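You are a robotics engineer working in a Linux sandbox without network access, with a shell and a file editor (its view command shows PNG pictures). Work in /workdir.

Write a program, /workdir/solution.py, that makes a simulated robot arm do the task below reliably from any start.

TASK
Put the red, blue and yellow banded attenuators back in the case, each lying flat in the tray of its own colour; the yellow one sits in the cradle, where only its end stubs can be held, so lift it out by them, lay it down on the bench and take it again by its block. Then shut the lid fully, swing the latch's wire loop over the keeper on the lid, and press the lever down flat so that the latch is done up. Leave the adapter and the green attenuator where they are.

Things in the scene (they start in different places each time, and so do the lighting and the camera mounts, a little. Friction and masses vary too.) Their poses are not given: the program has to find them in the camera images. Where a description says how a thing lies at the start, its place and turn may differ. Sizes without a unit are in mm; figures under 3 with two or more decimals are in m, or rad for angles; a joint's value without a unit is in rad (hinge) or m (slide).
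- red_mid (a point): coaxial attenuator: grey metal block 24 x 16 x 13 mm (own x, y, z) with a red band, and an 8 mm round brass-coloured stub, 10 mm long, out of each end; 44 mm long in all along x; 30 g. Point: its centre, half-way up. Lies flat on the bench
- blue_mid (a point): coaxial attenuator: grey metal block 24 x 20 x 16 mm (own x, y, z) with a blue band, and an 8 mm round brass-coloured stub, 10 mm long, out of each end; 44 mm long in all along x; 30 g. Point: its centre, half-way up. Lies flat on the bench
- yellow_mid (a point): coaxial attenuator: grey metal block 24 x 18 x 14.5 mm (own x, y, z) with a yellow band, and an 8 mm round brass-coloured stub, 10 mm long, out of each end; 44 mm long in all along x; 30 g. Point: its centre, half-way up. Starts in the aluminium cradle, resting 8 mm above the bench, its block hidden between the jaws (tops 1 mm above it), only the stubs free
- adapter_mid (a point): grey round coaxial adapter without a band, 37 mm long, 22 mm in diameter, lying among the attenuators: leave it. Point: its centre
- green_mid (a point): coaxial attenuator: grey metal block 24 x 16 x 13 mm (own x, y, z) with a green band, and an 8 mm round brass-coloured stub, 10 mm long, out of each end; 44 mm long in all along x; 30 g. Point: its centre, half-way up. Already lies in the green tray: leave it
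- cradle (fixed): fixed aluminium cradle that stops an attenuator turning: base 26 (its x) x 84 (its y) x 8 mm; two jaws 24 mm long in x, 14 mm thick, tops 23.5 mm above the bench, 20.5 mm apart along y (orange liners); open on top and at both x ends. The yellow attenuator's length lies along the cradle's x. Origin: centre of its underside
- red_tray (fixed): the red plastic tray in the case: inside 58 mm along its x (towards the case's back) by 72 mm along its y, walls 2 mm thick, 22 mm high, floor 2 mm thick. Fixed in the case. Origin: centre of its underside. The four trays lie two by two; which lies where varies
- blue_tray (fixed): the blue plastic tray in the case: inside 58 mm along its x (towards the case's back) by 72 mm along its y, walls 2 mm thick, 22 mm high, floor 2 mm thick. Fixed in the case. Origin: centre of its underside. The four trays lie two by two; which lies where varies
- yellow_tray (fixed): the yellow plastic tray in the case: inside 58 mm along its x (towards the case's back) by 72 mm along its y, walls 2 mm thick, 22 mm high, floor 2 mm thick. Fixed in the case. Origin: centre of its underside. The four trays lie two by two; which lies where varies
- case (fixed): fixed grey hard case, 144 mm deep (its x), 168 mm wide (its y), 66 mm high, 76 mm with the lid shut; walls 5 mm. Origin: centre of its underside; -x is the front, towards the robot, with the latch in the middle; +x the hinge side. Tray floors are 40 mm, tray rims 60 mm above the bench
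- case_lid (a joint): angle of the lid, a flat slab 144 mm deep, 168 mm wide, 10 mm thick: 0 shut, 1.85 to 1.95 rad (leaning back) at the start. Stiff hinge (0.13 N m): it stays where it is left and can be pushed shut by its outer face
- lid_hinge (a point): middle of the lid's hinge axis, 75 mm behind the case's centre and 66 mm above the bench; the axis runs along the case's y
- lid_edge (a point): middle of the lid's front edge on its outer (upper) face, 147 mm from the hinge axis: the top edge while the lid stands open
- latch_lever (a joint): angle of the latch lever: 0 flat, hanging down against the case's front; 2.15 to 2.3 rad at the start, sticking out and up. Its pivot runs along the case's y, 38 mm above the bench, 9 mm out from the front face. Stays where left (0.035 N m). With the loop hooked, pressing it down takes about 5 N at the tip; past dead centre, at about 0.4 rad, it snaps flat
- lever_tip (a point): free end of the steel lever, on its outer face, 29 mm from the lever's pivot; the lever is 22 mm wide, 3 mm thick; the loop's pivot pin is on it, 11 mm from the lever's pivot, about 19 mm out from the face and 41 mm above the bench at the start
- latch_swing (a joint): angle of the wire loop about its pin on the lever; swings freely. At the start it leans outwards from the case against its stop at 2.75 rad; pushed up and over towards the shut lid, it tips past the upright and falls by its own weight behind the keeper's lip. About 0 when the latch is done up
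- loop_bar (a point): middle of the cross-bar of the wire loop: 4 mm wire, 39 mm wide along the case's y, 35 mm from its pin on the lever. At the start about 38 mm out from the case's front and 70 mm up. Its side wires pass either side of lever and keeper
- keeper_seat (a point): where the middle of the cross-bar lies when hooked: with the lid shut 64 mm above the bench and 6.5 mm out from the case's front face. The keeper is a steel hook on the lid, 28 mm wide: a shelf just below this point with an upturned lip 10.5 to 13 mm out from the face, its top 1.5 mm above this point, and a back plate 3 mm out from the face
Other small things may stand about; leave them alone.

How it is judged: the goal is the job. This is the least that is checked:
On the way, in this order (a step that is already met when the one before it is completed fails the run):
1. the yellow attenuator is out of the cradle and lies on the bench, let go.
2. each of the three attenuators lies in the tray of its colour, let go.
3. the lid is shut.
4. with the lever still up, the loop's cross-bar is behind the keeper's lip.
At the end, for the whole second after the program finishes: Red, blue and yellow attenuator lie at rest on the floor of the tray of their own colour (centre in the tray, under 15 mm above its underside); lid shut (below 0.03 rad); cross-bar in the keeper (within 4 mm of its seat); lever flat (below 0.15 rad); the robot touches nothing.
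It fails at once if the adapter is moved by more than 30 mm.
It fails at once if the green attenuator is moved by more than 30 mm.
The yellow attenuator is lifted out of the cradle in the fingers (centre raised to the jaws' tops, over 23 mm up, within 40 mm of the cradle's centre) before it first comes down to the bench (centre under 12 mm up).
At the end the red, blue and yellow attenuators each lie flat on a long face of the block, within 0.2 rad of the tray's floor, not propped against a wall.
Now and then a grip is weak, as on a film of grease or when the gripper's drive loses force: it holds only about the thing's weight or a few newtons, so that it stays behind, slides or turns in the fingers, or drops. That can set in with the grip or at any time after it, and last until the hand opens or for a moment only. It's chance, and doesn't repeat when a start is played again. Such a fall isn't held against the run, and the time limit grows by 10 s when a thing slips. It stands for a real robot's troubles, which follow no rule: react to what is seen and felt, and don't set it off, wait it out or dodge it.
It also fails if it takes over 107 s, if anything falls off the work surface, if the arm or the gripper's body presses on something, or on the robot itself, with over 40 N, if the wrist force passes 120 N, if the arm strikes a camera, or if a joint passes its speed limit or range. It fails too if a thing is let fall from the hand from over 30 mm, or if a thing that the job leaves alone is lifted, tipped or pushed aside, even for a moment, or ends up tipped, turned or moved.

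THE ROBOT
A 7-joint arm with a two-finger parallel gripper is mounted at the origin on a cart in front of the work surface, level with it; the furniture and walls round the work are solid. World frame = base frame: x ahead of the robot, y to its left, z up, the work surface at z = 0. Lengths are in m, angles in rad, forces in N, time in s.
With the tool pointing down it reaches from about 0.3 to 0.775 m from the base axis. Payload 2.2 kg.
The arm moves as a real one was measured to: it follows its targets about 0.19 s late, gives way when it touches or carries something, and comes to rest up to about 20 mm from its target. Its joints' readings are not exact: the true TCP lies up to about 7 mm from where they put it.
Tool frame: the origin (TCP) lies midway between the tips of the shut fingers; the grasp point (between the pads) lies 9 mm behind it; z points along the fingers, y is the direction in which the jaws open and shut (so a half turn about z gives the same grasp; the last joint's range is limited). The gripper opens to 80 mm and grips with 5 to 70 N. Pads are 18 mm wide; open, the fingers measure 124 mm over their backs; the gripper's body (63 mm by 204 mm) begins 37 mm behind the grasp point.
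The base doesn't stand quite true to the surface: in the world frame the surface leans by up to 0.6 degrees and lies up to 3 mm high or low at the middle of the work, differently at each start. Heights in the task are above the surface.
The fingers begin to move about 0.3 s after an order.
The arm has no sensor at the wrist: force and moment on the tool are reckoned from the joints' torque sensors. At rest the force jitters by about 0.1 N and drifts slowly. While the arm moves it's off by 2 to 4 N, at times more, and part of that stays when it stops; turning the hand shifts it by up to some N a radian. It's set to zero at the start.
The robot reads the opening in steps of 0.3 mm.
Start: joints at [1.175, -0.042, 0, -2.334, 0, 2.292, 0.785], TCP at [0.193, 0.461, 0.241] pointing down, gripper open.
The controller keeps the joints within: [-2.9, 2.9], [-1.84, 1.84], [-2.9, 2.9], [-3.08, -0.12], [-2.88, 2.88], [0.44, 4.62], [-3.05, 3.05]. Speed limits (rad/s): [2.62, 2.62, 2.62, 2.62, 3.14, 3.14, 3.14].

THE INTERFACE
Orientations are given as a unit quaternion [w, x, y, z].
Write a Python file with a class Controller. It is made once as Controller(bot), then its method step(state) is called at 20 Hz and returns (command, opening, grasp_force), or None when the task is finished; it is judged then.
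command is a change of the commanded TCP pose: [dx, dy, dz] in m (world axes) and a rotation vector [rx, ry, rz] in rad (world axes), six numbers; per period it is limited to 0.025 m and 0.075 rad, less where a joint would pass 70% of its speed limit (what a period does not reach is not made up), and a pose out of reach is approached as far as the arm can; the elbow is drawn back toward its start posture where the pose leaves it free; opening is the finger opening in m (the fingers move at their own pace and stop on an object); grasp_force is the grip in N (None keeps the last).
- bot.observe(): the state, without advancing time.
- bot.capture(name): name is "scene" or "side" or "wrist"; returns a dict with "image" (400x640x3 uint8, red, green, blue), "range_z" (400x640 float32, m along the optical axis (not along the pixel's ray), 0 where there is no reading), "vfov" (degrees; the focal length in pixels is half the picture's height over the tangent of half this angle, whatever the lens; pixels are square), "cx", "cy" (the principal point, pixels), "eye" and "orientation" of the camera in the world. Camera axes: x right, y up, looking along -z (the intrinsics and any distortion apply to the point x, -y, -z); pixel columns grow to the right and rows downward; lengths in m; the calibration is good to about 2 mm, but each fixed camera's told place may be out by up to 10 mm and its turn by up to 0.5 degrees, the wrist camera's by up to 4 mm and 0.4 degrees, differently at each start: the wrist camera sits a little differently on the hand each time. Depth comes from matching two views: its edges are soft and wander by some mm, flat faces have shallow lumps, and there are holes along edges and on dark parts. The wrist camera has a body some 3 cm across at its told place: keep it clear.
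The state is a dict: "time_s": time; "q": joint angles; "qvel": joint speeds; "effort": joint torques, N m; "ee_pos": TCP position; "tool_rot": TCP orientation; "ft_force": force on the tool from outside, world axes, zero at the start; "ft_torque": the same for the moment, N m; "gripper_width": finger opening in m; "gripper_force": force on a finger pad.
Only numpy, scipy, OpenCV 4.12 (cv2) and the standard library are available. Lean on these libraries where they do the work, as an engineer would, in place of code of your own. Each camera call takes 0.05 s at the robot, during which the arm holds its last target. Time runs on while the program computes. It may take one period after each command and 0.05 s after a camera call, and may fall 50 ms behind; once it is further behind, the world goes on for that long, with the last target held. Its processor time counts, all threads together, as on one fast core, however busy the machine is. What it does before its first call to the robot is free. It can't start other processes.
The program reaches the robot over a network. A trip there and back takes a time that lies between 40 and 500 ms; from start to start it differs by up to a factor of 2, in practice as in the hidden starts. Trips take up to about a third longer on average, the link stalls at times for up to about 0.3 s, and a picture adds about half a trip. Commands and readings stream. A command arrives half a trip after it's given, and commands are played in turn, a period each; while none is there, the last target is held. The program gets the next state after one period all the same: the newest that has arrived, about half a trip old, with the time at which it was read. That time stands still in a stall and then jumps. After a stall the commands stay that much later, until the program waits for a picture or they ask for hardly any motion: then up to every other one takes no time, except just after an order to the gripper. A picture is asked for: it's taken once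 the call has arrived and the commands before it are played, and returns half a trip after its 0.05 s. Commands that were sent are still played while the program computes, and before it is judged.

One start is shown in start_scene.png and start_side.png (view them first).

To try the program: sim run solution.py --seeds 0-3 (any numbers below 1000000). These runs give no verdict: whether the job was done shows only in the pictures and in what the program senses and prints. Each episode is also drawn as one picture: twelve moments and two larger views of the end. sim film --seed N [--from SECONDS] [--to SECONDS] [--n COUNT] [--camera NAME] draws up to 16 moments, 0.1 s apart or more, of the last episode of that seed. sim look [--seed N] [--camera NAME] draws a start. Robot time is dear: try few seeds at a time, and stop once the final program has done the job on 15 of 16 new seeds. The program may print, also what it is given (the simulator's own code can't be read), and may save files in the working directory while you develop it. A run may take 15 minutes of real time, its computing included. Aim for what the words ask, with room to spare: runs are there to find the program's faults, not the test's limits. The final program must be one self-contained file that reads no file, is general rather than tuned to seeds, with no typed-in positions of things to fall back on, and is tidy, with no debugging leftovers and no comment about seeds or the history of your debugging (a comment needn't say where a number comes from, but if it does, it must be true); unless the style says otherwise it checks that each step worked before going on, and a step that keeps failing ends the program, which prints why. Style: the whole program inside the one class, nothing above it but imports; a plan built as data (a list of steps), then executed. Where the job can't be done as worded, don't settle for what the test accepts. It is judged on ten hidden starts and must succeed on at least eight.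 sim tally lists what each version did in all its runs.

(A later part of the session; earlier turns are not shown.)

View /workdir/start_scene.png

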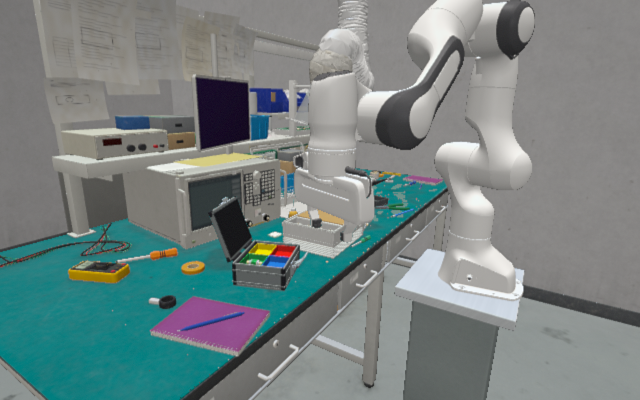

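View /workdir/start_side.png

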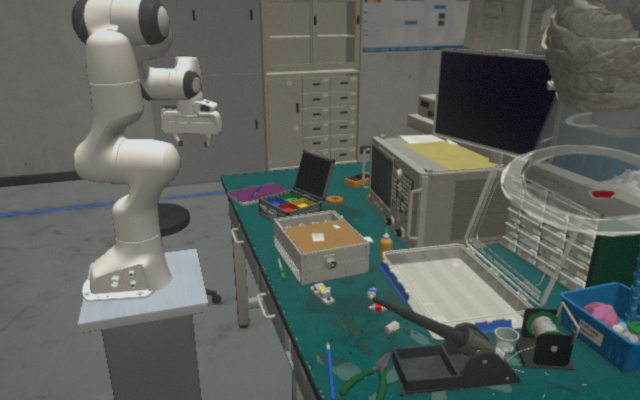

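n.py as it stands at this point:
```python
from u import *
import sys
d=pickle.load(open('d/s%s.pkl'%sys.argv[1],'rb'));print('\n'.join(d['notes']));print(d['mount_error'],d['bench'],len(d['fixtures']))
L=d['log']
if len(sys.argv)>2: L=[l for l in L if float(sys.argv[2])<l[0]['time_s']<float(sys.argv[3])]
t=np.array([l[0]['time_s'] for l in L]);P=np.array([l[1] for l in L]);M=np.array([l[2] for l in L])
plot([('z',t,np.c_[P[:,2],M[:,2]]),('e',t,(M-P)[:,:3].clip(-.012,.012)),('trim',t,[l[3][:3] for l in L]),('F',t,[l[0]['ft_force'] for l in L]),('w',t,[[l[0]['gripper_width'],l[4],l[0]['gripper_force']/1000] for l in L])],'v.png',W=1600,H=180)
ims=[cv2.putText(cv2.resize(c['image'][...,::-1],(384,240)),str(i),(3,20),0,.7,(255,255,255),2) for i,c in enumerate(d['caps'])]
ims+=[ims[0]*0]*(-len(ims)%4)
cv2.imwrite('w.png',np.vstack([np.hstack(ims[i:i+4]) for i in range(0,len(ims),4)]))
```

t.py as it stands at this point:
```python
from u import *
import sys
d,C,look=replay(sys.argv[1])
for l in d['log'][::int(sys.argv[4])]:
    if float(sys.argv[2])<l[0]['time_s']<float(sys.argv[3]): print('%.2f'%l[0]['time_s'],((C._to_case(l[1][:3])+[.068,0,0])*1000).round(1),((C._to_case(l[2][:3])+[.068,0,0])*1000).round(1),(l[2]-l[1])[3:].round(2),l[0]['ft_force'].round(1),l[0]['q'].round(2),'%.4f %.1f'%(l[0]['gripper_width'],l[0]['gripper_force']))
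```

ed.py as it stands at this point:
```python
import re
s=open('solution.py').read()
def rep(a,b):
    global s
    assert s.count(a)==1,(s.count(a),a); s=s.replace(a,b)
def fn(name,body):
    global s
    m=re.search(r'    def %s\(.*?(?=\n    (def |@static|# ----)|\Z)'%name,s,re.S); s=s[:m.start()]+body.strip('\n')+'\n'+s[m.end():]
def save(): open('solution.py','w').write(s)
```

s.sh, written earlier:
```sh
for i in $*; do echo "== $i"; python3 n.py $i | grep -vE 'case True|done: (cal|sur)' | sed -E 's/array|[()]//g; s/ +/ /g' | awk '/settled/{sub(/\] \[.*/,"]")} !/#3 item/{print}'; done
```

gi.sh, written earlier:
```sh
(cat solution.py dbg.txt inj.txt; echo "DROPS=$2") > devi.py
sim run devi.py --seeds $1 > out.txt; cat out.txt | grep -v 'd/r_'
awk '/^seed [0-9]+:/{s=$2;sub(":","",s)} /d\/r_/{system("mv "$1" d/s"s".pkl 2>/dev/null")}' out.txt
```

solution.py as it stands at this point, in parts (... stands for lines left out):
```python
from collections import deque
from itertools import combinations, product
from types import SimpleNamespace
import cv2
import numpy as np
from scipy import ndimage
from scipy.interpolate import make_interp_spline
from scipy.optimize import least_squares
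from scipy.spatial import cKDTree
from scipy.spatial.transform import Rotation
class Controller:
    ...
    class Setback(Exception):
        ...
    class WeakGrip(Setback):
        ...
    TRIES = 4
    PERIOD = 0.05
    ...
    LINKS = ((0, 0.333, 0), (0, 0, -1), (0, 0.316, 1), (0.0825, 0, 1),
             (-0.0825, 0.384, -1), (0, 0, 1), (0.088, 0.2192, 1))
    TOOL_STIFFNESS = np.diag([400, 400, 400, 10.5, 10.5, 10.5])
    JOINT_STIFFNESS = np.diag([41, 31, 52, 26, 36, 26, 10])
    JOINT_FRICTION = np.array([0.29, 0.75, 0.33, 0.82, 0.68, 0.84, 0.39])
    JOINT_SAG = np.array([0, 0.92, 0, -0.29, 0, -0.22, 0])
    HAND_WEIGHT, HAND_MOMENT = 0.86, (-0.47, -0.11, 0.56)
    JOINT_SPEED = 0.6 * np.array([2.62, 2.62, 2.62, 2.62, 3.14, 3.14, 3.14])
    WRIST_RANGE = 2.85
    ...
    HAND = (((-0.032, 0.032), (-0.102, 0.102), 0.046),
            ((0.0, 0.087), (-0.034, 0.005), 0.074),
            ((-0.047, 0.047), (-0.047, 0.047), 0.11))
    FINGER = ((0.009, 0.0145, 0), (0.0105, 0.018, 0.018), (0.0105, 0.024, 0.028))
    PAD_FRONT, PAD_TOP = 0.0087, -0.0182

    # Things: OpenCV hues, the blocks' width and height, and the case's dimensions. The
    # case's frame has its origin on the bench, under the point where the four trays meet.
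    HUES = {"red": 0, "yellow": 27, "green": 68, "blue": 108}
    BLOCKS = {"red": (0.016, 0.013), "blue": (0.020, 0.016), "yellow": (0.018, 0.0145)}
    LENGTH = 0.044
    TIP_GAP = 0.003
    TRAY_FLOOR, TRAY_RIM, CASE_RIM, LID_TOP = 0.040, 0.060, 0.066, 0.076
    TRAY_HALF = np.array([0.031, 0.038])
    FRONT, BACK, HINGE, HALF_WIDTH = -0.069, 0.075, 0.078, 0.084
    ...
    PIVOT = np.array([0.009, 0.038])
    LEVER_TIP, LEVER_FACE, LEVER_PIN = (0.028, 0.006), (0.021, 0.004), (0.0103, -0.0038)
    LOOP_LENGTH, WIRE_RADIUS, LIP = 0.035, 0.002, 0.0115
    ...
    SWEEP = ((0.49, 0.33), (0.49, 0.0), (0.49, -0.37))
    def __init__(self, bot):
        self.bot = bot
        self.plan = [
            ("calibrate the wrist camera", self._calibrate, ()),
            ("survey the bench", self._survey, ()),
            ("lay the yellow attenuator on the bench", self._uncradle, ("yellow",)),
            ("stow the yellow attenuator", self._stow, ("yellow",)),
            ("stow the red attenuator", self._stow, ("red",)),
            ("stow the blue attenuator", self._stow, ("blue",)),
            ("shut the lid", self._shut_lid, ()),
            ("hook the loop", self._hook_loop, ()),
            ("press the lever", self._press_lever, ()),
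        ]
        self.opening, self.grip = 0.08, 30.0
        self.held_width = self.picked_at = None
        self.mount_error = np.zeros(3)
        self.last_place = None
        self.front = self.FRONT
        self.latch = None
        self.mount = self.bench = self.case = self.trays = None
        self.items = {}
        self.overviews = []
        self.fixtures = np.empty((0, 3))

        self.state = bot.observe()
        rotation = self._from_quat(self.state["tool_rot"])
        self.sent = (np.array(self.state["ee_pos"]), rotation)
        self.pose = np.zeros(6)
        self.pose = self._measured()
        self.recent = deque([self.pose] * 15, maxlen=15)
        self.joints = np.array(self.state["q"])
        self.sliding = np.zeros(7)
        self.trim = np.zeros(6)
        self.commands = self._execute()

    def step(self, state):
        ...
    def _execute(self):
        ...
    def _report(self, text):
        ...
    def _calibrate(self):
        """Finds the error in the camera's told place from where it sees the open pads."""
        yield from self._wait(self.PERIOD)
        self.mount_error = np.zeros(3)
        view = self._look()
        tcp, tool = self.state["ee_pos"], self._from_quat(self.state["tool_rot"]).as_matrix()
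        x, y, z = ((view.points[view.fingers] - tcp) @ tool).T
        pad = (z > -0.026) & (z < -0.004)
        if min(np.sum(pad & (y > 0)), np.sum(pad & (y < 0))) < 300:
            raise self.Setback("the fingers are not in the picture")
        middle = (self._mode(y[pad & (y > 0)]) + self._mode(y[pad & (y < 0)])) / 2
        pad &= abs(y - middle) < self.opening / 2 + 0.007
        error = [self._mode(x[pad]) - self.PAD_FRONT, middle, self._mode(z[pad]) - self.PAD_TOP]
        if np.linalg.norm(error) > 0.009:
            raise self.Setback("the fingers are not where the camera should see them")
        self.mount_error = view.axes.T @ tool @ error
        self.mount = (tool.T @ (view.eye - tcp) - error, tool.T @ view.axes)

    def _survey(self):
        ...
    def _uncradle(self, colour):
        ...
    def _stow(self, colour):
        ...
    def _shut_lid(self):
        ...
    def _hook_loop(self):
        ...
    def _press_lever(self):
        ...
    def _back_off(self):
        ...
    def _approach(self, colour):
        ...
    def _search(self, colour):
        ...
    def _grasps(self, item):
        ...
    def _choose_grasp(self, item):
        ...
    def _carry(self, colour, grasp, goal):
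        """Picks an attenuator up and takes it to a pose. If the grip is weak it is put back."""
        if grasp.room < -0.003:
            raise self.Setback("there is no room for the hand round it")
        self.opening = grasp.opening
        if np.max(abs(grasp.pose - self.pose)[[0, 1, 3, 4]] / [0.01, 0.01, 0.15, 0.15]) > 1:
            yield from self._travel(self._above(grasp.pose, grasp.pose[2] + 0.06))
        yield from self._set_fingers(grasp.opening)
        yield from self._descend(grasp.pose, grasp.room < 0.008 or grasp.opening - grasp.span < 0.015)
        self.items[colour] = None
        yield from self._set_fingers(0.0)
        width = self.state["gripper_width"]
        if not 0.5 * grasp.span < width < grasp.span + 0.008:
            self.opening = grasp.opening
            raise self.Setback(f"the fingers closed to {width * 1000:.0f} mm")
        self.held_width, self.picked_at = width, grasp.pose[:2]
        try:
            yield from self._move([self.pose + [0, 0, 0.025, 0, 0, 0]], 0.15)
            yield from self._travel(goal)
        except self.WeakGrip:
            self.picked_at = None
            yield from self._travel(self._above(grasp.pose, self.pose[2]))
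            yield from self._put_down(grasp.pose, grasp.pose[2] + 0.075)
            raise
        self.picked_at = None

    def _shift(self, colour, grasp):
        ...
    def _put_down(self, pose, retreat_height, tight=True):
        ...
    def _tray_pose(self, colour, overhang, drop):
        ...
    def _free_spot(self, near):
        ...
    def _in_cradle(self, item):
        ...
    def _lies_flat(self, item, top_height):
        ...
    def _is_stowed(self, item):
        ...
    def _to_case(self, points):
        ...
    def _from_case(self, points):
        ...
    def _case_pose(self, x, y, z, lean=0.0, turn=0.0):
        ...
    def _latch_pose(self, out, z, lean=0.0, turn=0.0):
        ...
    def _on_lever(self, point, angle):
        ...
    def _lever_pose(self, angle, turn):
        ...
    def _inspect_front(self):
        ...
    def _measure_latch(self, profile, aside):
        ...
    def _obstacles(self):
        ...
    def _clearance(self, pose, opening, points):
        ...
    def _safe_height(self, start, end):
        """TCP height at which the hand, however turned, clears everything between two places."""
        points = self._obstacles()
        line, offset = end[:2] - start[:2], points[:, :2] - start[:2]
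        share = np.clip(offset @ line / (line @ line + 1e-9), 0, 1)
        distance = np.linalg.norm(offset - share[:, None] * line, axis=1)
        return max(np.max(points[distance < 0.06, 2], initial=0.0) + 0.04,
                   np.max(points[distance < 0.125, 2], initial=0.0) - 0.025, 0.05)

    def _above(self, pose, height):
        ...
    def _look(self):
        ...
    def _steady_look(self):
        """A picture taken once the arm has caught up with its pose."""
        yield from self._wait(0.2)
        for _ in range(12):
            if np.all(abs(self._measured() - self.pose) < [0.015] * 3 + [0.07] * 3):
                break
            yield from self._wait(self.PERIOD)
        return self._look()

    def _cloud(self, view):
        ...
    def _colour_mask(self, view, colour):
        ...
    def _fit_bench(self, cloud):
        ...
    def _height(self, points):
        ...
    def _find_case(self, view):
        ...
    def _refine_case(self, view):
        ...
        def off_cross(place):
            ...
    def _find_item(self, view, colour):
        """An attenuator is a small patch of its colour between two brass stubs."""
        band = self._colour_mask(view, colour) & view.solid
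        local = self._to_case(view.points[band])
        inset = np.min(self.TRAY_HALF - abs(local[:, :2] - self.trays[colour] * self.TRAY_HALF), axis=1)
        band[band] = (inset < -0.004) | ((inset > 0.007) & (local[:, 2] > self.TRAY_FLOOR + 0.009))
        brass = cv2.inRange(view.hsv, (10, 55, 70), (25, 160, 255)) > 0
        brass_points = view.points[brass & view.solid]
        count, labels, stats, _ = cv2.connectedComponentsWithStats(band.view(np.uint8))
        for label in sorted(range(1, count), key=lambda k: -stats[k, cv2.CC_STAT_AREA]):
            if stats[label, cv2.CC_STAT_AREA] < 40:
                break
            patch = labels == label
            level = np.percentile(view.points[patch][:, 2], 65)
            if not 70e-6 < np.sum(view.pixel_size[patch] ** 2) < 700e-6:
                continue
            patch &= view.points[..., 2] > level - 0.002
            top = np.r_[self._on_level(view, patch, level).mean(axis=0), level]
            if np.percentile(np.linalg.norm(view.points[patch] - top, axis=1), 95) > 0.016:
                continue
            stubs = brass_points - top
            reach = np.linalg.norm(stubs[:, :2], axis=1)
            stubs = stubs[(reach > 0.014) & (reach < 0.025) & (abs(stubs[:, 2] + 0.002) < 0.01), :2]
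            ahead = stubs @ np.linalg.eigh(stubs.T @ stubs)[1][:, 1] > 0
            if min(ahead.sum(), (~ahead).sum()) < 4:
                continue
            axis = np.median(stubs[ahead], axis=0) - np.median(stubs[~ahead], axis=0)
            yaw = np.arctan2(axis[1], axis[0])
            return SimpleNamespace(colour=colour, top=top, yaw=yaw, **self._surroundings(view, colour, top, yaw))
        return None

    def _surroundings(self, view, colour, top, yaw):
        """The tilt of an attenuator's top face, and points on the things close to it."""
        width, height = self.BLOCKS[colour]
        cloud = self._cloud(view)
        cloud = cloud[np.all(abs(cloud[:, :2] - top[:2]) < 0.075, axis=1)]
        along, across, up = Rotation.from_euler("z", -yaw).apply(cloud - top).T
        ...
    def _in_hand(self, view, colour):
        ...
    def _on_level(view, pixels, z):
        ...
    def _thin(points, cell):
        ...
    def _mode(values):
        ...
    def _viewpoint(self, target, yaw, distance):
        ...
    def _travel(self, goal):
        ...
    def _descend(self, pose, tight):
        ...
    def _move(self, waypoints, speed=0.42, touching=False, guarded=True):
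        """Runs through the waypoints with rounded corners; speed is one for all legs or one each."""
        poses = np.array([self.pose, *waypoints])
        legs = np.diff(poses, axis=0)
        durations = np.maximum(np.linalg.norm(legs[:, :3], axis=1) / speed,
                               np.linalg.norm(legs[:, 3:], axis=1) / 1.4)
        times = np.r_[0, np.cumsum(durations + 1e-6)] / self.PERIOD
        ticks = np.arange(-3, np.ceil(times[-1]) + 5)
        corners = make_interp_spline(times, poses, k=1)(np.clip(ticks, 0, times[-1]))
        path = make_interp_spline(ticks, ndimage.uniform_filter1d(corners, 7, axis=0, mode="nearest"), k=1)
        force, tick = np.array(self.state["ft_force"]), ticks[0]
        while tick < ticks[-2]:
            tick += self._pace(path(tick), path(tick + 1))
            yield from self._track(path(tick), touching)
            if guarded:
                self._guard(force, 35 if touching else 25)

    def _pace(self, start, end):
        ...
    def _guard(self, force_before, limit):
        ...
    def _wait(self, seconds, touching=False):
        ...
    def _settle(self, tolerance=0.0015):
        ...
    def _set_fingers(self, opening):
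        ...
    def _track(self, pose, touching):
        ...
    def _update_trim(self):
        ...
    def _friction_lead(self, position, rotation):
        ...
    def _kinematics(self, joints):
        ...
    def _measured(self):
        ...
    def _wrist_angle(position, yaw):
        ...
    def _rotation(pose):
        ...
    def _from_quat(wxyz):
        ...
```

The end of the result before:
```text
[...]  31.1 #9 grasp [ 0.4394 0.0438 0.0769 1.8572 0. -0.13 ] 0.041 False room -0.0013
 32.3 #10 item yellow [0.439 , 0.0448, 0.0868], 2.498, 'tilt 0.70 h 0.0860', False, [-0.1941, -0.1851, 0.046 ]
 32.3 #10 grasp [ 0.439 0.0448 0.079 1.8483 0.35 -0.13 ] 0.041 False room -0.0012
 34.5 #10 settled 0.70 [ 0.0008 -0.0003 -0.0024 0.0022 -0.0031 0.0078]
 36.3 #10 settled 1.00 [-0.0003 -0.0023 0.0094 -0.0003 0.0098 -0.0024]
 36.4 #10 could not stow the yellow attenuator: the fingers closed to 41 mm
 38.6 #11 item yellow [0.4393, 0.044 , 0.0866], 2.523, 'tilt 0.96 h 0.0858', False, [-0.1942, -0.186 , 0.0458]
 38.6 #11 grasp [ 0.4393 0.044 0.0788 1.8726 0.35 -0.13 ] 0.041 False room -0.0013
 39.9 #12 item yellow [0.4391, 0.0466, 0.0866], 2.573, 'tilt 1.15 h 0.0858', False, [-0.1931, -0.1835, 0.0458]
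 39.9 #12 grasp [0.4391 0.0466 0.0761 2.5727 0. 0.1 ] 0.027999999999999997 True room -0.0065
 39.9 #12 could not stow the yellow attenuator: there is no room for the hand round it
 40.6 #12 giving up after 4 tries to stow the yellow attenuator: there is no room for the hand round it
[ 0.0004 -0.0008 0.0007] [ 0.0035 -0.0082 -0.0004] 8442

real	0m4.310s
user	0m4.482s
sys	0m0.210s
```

```bash
cd /workdir; python3 n.py 8 >/dev/null; cp w.png w1.png; python3 n.py 9 >/dev/null; python3 -c "
import cv2,numpy as np
cv2.imwrite('w.png',np.vstack([cv2.imread('w1.png')[240:],cv2.imread('w.png')[240:720]]))"; python3 t.py 8 21 23.2 2 | cut -c1-160
```

View /workdir/w.png

```text
21.06 [ -97.3 -337.1  189.7] [-214.1 -531.6  191.4] [-0.28  0.01  0.01] [8.3 0.4 2.4] [-0.61  0.17  0.1  -2.21 -0.03  2.39 -2.61] 0.0177 29.9
21.14 [ -74.  -302.1  189.7] [-198.2 -506.8  195.3] [-0.3   0.01  0.01] [ 9.1  0.9 -0.1] [-0.58  0.13  0.12 -2.25 -0.03  2.39 -2.6 ] 0.0177 29.9
21.25 [ -50.8 -267.1  189.7] [-171.7 -466.5  193.2] [-0.3  0.   0. ] [ 9.9  2.5 -0.3] [-0.53  0.1   0.15 -2.3  -0.03  2.41 -2.56] 0.0177 29.9
21.36 [ -27.6 -232.1  189.7] [-143.8 -423.5  189.8] [-0.29  0.    0.  ] [10.3  3.9 -0.8] [-0.48  0.07  0.19 -2.35 -0.02  2.42 -2.53] 0.0177 29.9
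21.45 [  -4.4 -197.1  189.7] [-121.9 -388.   188.3] [-0.29 -0.    0.  ] [10.   5.3 -1.2] [-0.43  0.06  0.23 -2.37 -0.02  2.43 -2.5 ] 0.0177 29.9
21.54 [  18.9 -162.1  189.7] [-101.8 -354.   188.2] [-0.3 -0.   0. ] [ 8.7  3.7 -0.5] [-0.38  0.04  0.26 -2.39 -0.02  2.43 -2.47] 0.0177 29.9
21.66 [  42.1 -127.1  189.7] [ -75.9 -312.6  188.8] [-0.29  0.    0.  ] [ 9.5  5.2 -0.8] [-0.32  0.04  0.3  -2.39 -0.02  2.43 -2.43] 0.0193 0.0
21.75 [ 65.2 -92.3 189.7] [ -57.3 -279.7  189.8] [-0.29  0.    0.  ] [10.3  4.6 -0.8] [-0.27  0.04  0.32 -2.39 -0.02  2.43 -2.4 ] 0.0269 0.0
21.85 [ 83.2 -65.2 189.7] [ -37.3 -243.9  191.7] [-0.28  0.    0.01] [10.1  4.5  0.9] [-0.22  0.05  0.35 -2.37 -0.03  2.42 -2.37] 0.0345 0.0
21.93 [ 94.5 -48.1 189.7] [ -20.3 -214.2  193.4] [-0.26  0.    0.01] [ 9.4  6.8 -0.6] [-0.17  0.06  0.37 -2.35 -0.05  2.41 -2.34] 0.0298 0.0
22.06 [ 99.2 -41.  189.7] [   5.6 -170.3  195.4] [-0.2   0.01  0.01] [9.5 6.5 0. ] [-0.1   0.1   0.4  -2.3  -0.08  2.4  -2.29] 0.0177 0.0
22.15 [ 99.2 -41.  189.7] [  24.9 -138.5  196.3] [-0.16  0.01  0.01] [10.   5.6  0.6] [-0.04  0.14  0.41 -2.25 -0.1   2.38 -2.25] 0.0089 0.0
22.23 [ 99.2 -41.  189.7] [  42.6 -110.   196.9] [-0.11  0.01  0.02] [9.6 7.4 0.4] [ 0.01  0.18  0.42 -2.2  -0.12  2.37 -2.22] 0.0018 0.0
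22.35 [ 99.2 -41.  189.7] [ 65.5 -73.5 196.7] [-0.06  0.01  0.01] [10.5  9.1 -1.2] [ 0.08  0.24  0.42 -2.12 -0.15  2.34 -2.19] 0.0005 0.0
22.46 [ 99.  -41.  187.6] [ 81.9 -47.8 195.1] [-0.02  0.    0.01] [10.4  9.  -1. ] [ 0.13  0.29  0.42 -2.05 -0.17  2.32 -2.17] 0.0005 0.0
23.01 [ 99.  -41.  187.6] [ 97.7 -41.8 189.4] [0. 0. 0.] [8.6 7.8 0.8] [ 0.18  0.34  0.37 -1.99 -0.17  2.31 -2.19] 0.0005 0.0
23.10 [ 99.  -41.  187.6] [ 97.7 -40.9 189.4] [0. 0. 0.] [9.4 8.7 0.8] [ 0.19  0.34  0.37 -1.99 -0.17  2.31 -2.19] 0.0005 0.0
23.18 [ 99.  -41.  187.6] [ 97.7 -40.5 189.3] [0. 0. 0.] [9.8 8.5 0.4] [ 0.19  0.34  0.37 -1.99 -0.17  2.31 -2.19] 0.0005 0.0
```

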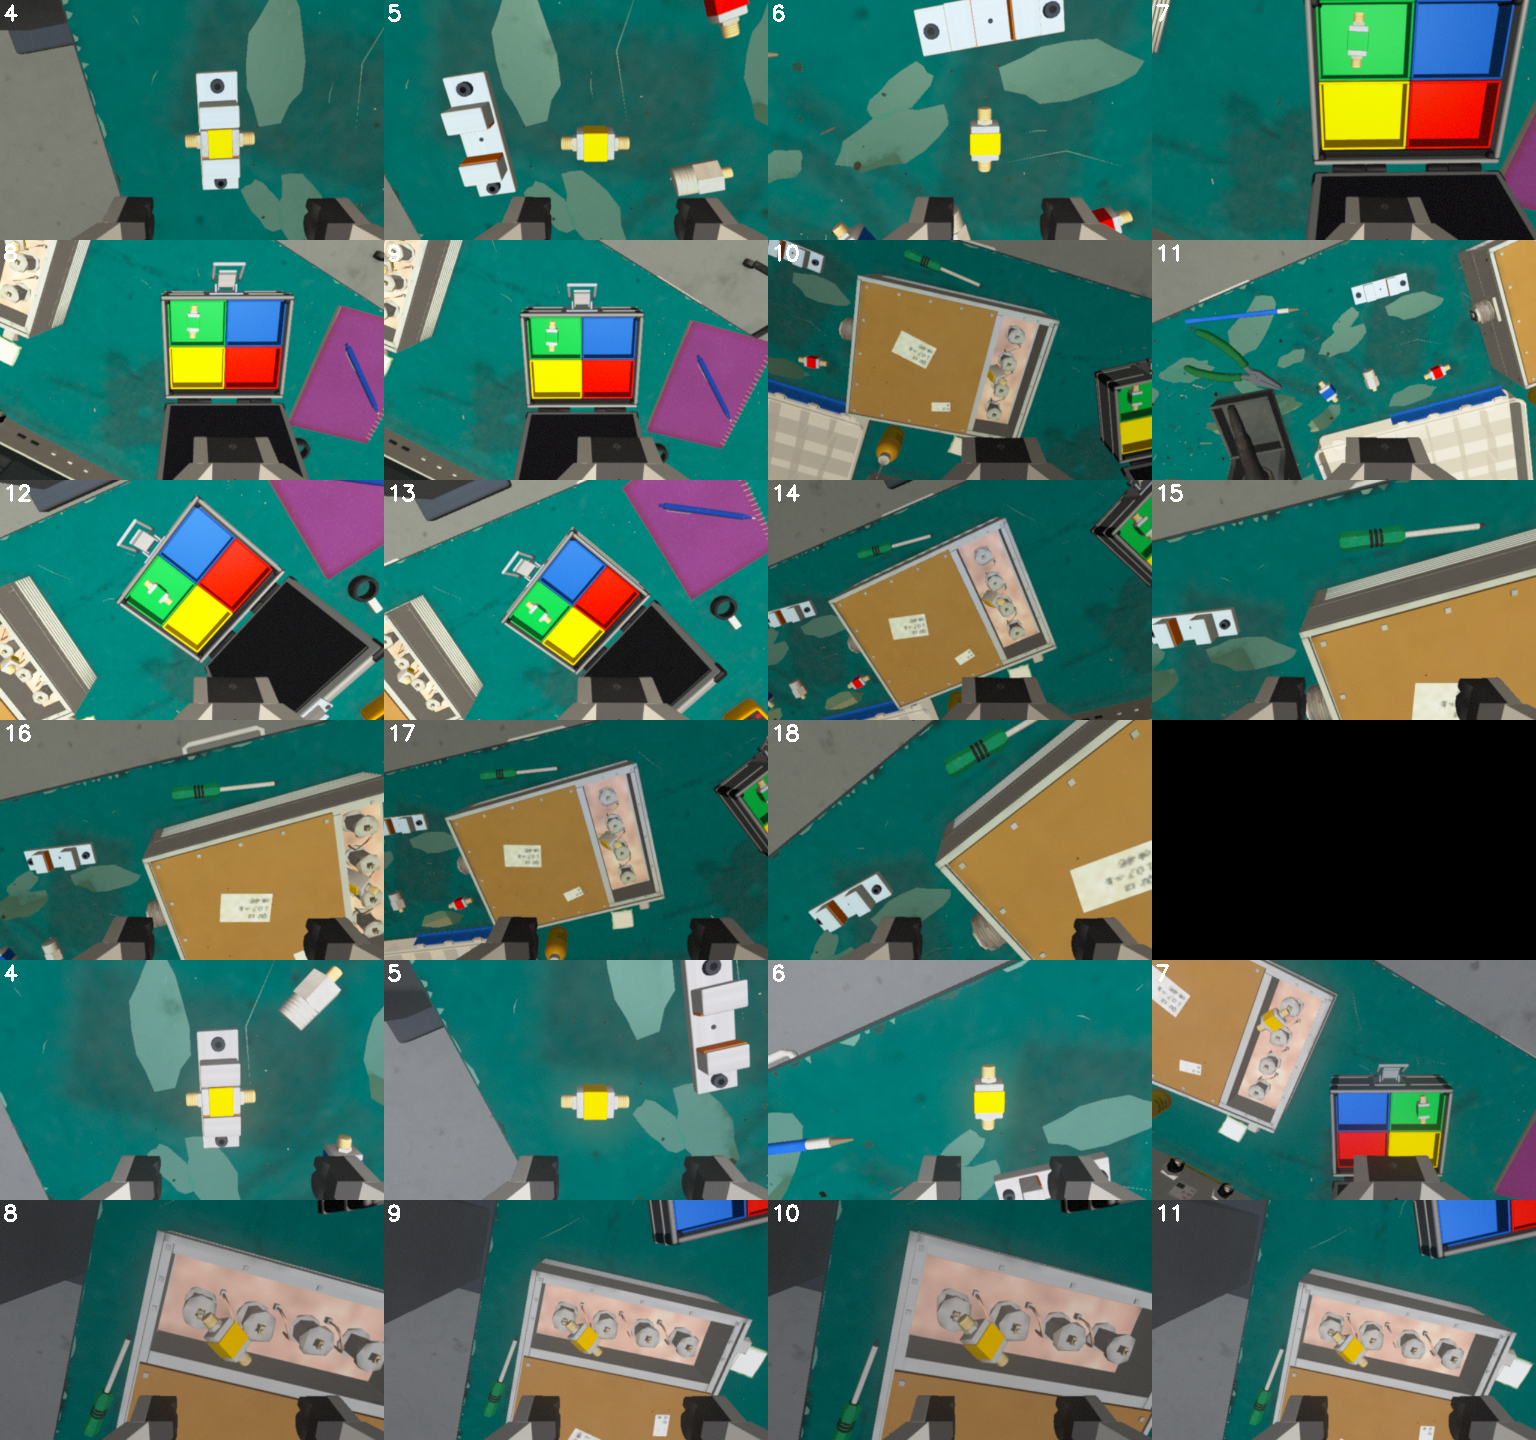

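```bash
cd /workdir; cat > e6.py <<'E'
from ed import *
rep('"yellow": 27, "green": 68','"yellow": 30, "green": 68')
rep('''            return SimpleNamespace(colour=colour, top=top, yaw=yaw, **self._surroundings(view, colour, top, yaw))
''','''            item = self._describe(view, colour, top, yaw)
            if item.relief > 0.007:
                return item
''')
rep('a small patch of its colour','a small raised patch of its colour')
fn('_surroundings','''
    def _describe(self, view, colour, top, yaw):
        """An attenuator's place and tilt, how far it stands out, and points on the things close to it."""
        width, height = self.BLOCKS[colour]
        cloud = self._cloud(view)
        cloud = cloud[np.all(abs(cloud[:, :2] - top[:2]) < 0.075, axis=1)]
        along, across, up = Rotation.from_euler("z", -yaw).apply(cloud - top).T
        face = (abs(along) < 0.009) & (abs(across) < 0.004)
        slope = np.linalg.lstsq(np.c_[along, across, np.ones(len(up))][face], up[face], rcond=None)[0]
        itself = (abs(along) < self.LENGTH / 2 + 0.007) & (abs(across) < width / 2 + 0.007)
        return SimpleNamespace(
            colour=colour, top=top, yaw=yaw, tilt=np.arctan(np.hypot(*slope[:2])),
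            relief=-np.percentile(up[itself], 15),
            neighbours=self._thin(cloud[~itself & (up > 0.005 - height)], 0.003))
''')
fn('_guard','''
    def _check_hold(self):
        """Raises a Setback when a carried thing is lost, or loosely held from the start."""
        if self.held_width is None:
            return
        if self.state["gripper_width"] < self.held_width / 2:
            self.held_width = None
            raise self.Setback("it slipped out of the fingers")
        if self.state["gripper_force"] > 0.3:
            self.last_place = self.state["ee_pos"]
        just_lifted = self.picked_at is not None and np.linalg.norm(self.pose[:2] - self.picked_at) < 0.06
        if just_lifted and self.state["gripper_force"] < 0.2 * self.grip:
            raise self.WeakGrip("the grip was weak")
''')
rep('''                self._guard(force, 35 if touching else 25)
''','''                self._check_hold()
                if np.linalg.norm(self.state["ft_force"] - force) > (35 if touching else 25):
                    self.pose = self._measured()
                    raise self.Setback("the hand ran into something")
''')
rep('''            yield from self._wait(self.PERIOD)
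        return self._look()''','''            yield from self._wait(self.PERIOD)
        self._check_hold()
        return self._look()''')
rep('''            raise
        self.picked_at = None
''','''            raise
        finally:
            self.picked_at = None
''')
rep('''        return max(np.max(points[distance < 0.06, 2], initial=0.0) + 0.04,
                   np.max(points[distance < 0.125, 2], initial=0.0) - 0.025, 0.05)''','''        dip = np.maximum(abs(start[4:]), abs(end[4:])) @ [0.04, 0.1]
        return max(np.max(points[distance < 0.06, 2], initial=0.0) + 0.04,
                   np.max(points[distance < 0.125, 2], initial=0.0) - 0.025 + dip, 0.05)''')
save()
E
python3 e6.py; sh gi.sh 8-9 "dict(yellow=-.27,red=.9,blue=.94)"; sh s.sh 8 9 | grep -v settled
```

```text
seed 8: ran (59.04 s, 0.43 s of it while the program computed)
  peaks (forces smoothed over 0.04 s; joint_speed as a share of its limit): {'wrist_N': 17.14, 'joint_speed': 0.55}
  printed:
     21.7 s  could not stow the yellow attenuator: it slipped out of the fingers
     32.9 s  could not stow the yellow attenuator: the fingers closed to 62 mm
     50.2 s  could not stow the yellow attenuator: it does not lie flat on the bench
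     56.1 s  could not stow the yellow attenuator: the fingers closed to 49 mm
     57.4 s  giving up after 4 tries to stow the yellow attenuator: the fingers closed to 49 mm
seed 9: ran (44.29 s, 0.08 s of it while the program computed)
  peaks (forces smoothed over 0.04 s; joint_speed as a share of its limit): {'wrist_N': 3.36, 'joint_speed': 0.42}
  printed:
     20.9 s  could not stow the yellow attenuator: it slipped out of the fingers
     27.5 s  could not stow the yellow attenuator: it is nowhere in sight
     34.7 s  could not stow the yellow attenuator: it is nowhere in sight
     42.1 s  could not stow the yellow attenuator: it is nowhere in sight
     42.8 s  giving up after 4 tries to stow the yellow attenuator: it is nowhere in sight
seed 8 drawn, picture: /workdir/pics/film_22_8.png
seed 9 drawn, picture: /workdir/pics/film_22_9.png
2 run
== 8
 5.2 #3 grasp [ 0.3948 -0.2837 0.013 1.3957 0. 0. ] 0.062 False room 0.0200
 7.2 #4 item yellow [ 0.3952, -0.2809, 0.0253], 2.993, 'tilt 0.01 h 0.0223', True, [-0.3862, -0.4636, -0.0149]
 7.2 #4 grasp [ 0.3952 -0.2809 0.0138 1.4219 0. 0. ] 0.062 False room 0.0200
 14.5 #5 item yellow [ 0.4654, -0.3034, 0.0174], 2.861, 'tilt 0.02 h 0.0142', False, [-0.3346, -0.5162, -0.0228]
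 14.5 #5 done: lay the yellow attenuator on the bench
 14.5 #5 grasp [ 0.4654 -0.3034 0.0059 2.8613 0. 0. ] 0.036 True room 0.0141
 16.7 #6 item yellow [ 0.4646, -0.3039, 0.0171], 2.853, 'tilt 0.01 h 0.0139', False, [-0.3356, -0.5162, -0.0232]
 16.7 #6 grasp [ 0.4646 -0.3039 0.0056 2.8534 0. 0. ] 0.036 True room 0.0145
 20.4 #6 INJECT yellow [ 0.4679 -0.268 0.1835 2.8987 0. 0. ]
 21.7 #6 could not stow the yellow attenuator: it slipped out of the fingers
 23.8 #7 item yellow None
 25.1 #8 item yellow None
 26.9 #9 item yellow [ 0.4285, -0.2882, 0.0098], 1.09, 'tilt 1.15 h 0.0067', False, [-0.3602, -0.4855, -0.0305]
 26.9 #9 grasp [ 0.4285 -0.2882 -0.0017 2.6611 0. 0. ] 0.062 False room -0.0056
 29.0 #10 item yellow [ 0.4326, -0.2815, 0.0134], 1.058, 'tilt 1.19 h 0.0104', False, [-0.3534, -0.4815, -0.0268]
 29.0 #10 grasp [ 0.4326 -0.2815 0.0027 2.6287 -0.3 0. ] 0.062 False room -0.0005
 32.9 #10 could not stow the yellow attenuator: the fingers closed to 62 mm
 34.9 #11 item yellow None
 36.2 #12 item yellow None
 37.9 #13 item yellow [ 0.4279, -0.2864, 0.012 ], 1.061, 'tilt 1.17 h 0.0089', False, [-0.3599, -0.4836, -0.0283]
 37.9 #13 grasp [ 0.4279 -0.2864 0.0005 2.6317 0. 0. ] 0.054 False room -0.0035
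 40.0 #14 item yellow [ 0.432 , -0.2815, 0.0144], 1.064, 'tilt 1.18 h 0.0114', False, [-0.354 , -0.4812, -0.0258]
 40.0 #14 grasp [ 0.432 -0.2815 0.0031 2.6348 0. -0.06 ] 0.054 False room 0.0016
 50.2 #15 item yellow [ 0.4645, -0.3062, 0.0127], 2.834, 'tilt 1.19 h 0.0095', False, [-0.3367, -0.5182, -0.0275]
 50.2 #15 could not stow the yellow attenuator: it does not lie flat on the bench
 51.0 #15 grasp [ 0.4645 -0.3062 0.0032 1.2636 0.3 -0.06 ] 0.054 False room 0.0067
 51.8 #16 item yellow [ 0.4656, -0.3058, 0.0129], 2.828, 'tilt 1.17 h 0.0097', False, [-0.3355, -0.5184, -0.0273]
 51.8 #16 grasp [ 0.4656 -0.3058 0.003 2.1782 0. 0.13 ] 0.049 False room 0.0028
 56.1 #16 could not stow the yellow attenuator: the fingers closed to 49 mm
 57.4 #16 giving up after 4 tries to stow the yellow attenuator: the fingers closed to 49 mm
[-0.0027 -0.0016 0. ] [ 0.001 -0.0061 0.0008] 9009
== 9
 5.0 #3 grasp [ 0.4693 -0.2942 0.0138 1.3623 0. 0. ] 0.062 False room 0.0200
 7.0 #4 item yellow [ 0.4677, -0.2903, 0.0259], 2.973, 'tilt 0.02 h 0.0223', True, [-0.3256, -0.4946, -0.0149]
 7.0 #4 grasp [ 0.4677 -0.2903 0.0144 1.4026 0. 0. ] 0.062 False room 0.0200
 14.1 #5 item yellow [ 0.384 , -0.3082, 0.0182], 2.751, 'tilt 0.03 h 0.0147', False, [-0.408 , -0.4713, -0.0226]
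 14.1 #5 done: lay the yellow attenuator on the bench
 14.1 #5 grasp [ 0.384 -0.3082 0.0067 2.7514 0. 0. ] 0.036 True room 0.0200
 16.1 #6 item yellow [ 0.383 , -0.3092, 0.0181], 2.749, 'tilt 0.04 h 0.0146', False, [-0.4094, -0.4717, -0.0227]
 16.1 #6 grasp [ 0.383 -0.3092 0.0066 2.7494 0. 0. ] 0.036 True room 0.0200
 19.8 #6 INJECT yellow [ 0.3949 -0.2579 0.1889 2.8235 -0. -0. ]
 20.9 #6 could not stow the yellow attenuator: it slipped out of the fingers
 22.8 #7 item yellow None
 24.0 #8 item yellow None
 25.7 #9 item yellow None
 27.5 #10 item yellow None
 27.5 #10 could not stow the yellow attenuator: it is nowhere in sight
 30.2 #11 item yellow None
 31.3 #12 item yellow None
 33.0 #13 item yellow None
 34.7 #14 item yellow None
 34.7 #14 could not stow the yellow attenuator: it is nowhere in sight
 37.4 #15 item yellow None
 38.8 #16 item yellow None
 40.5 #17 item yellow None
 42.1 #18 item yellow None
 42.1 #18 could not stow the yellow attenuator: it is nowhere in sight
 42.8 #18 giving up after 4 tries to stow the yellow attenuator: it is nowhere in sight
[ 0.0004 -0.0008 0.0007] [ 0.0035 -0.0082 -0.0004] 8442
```

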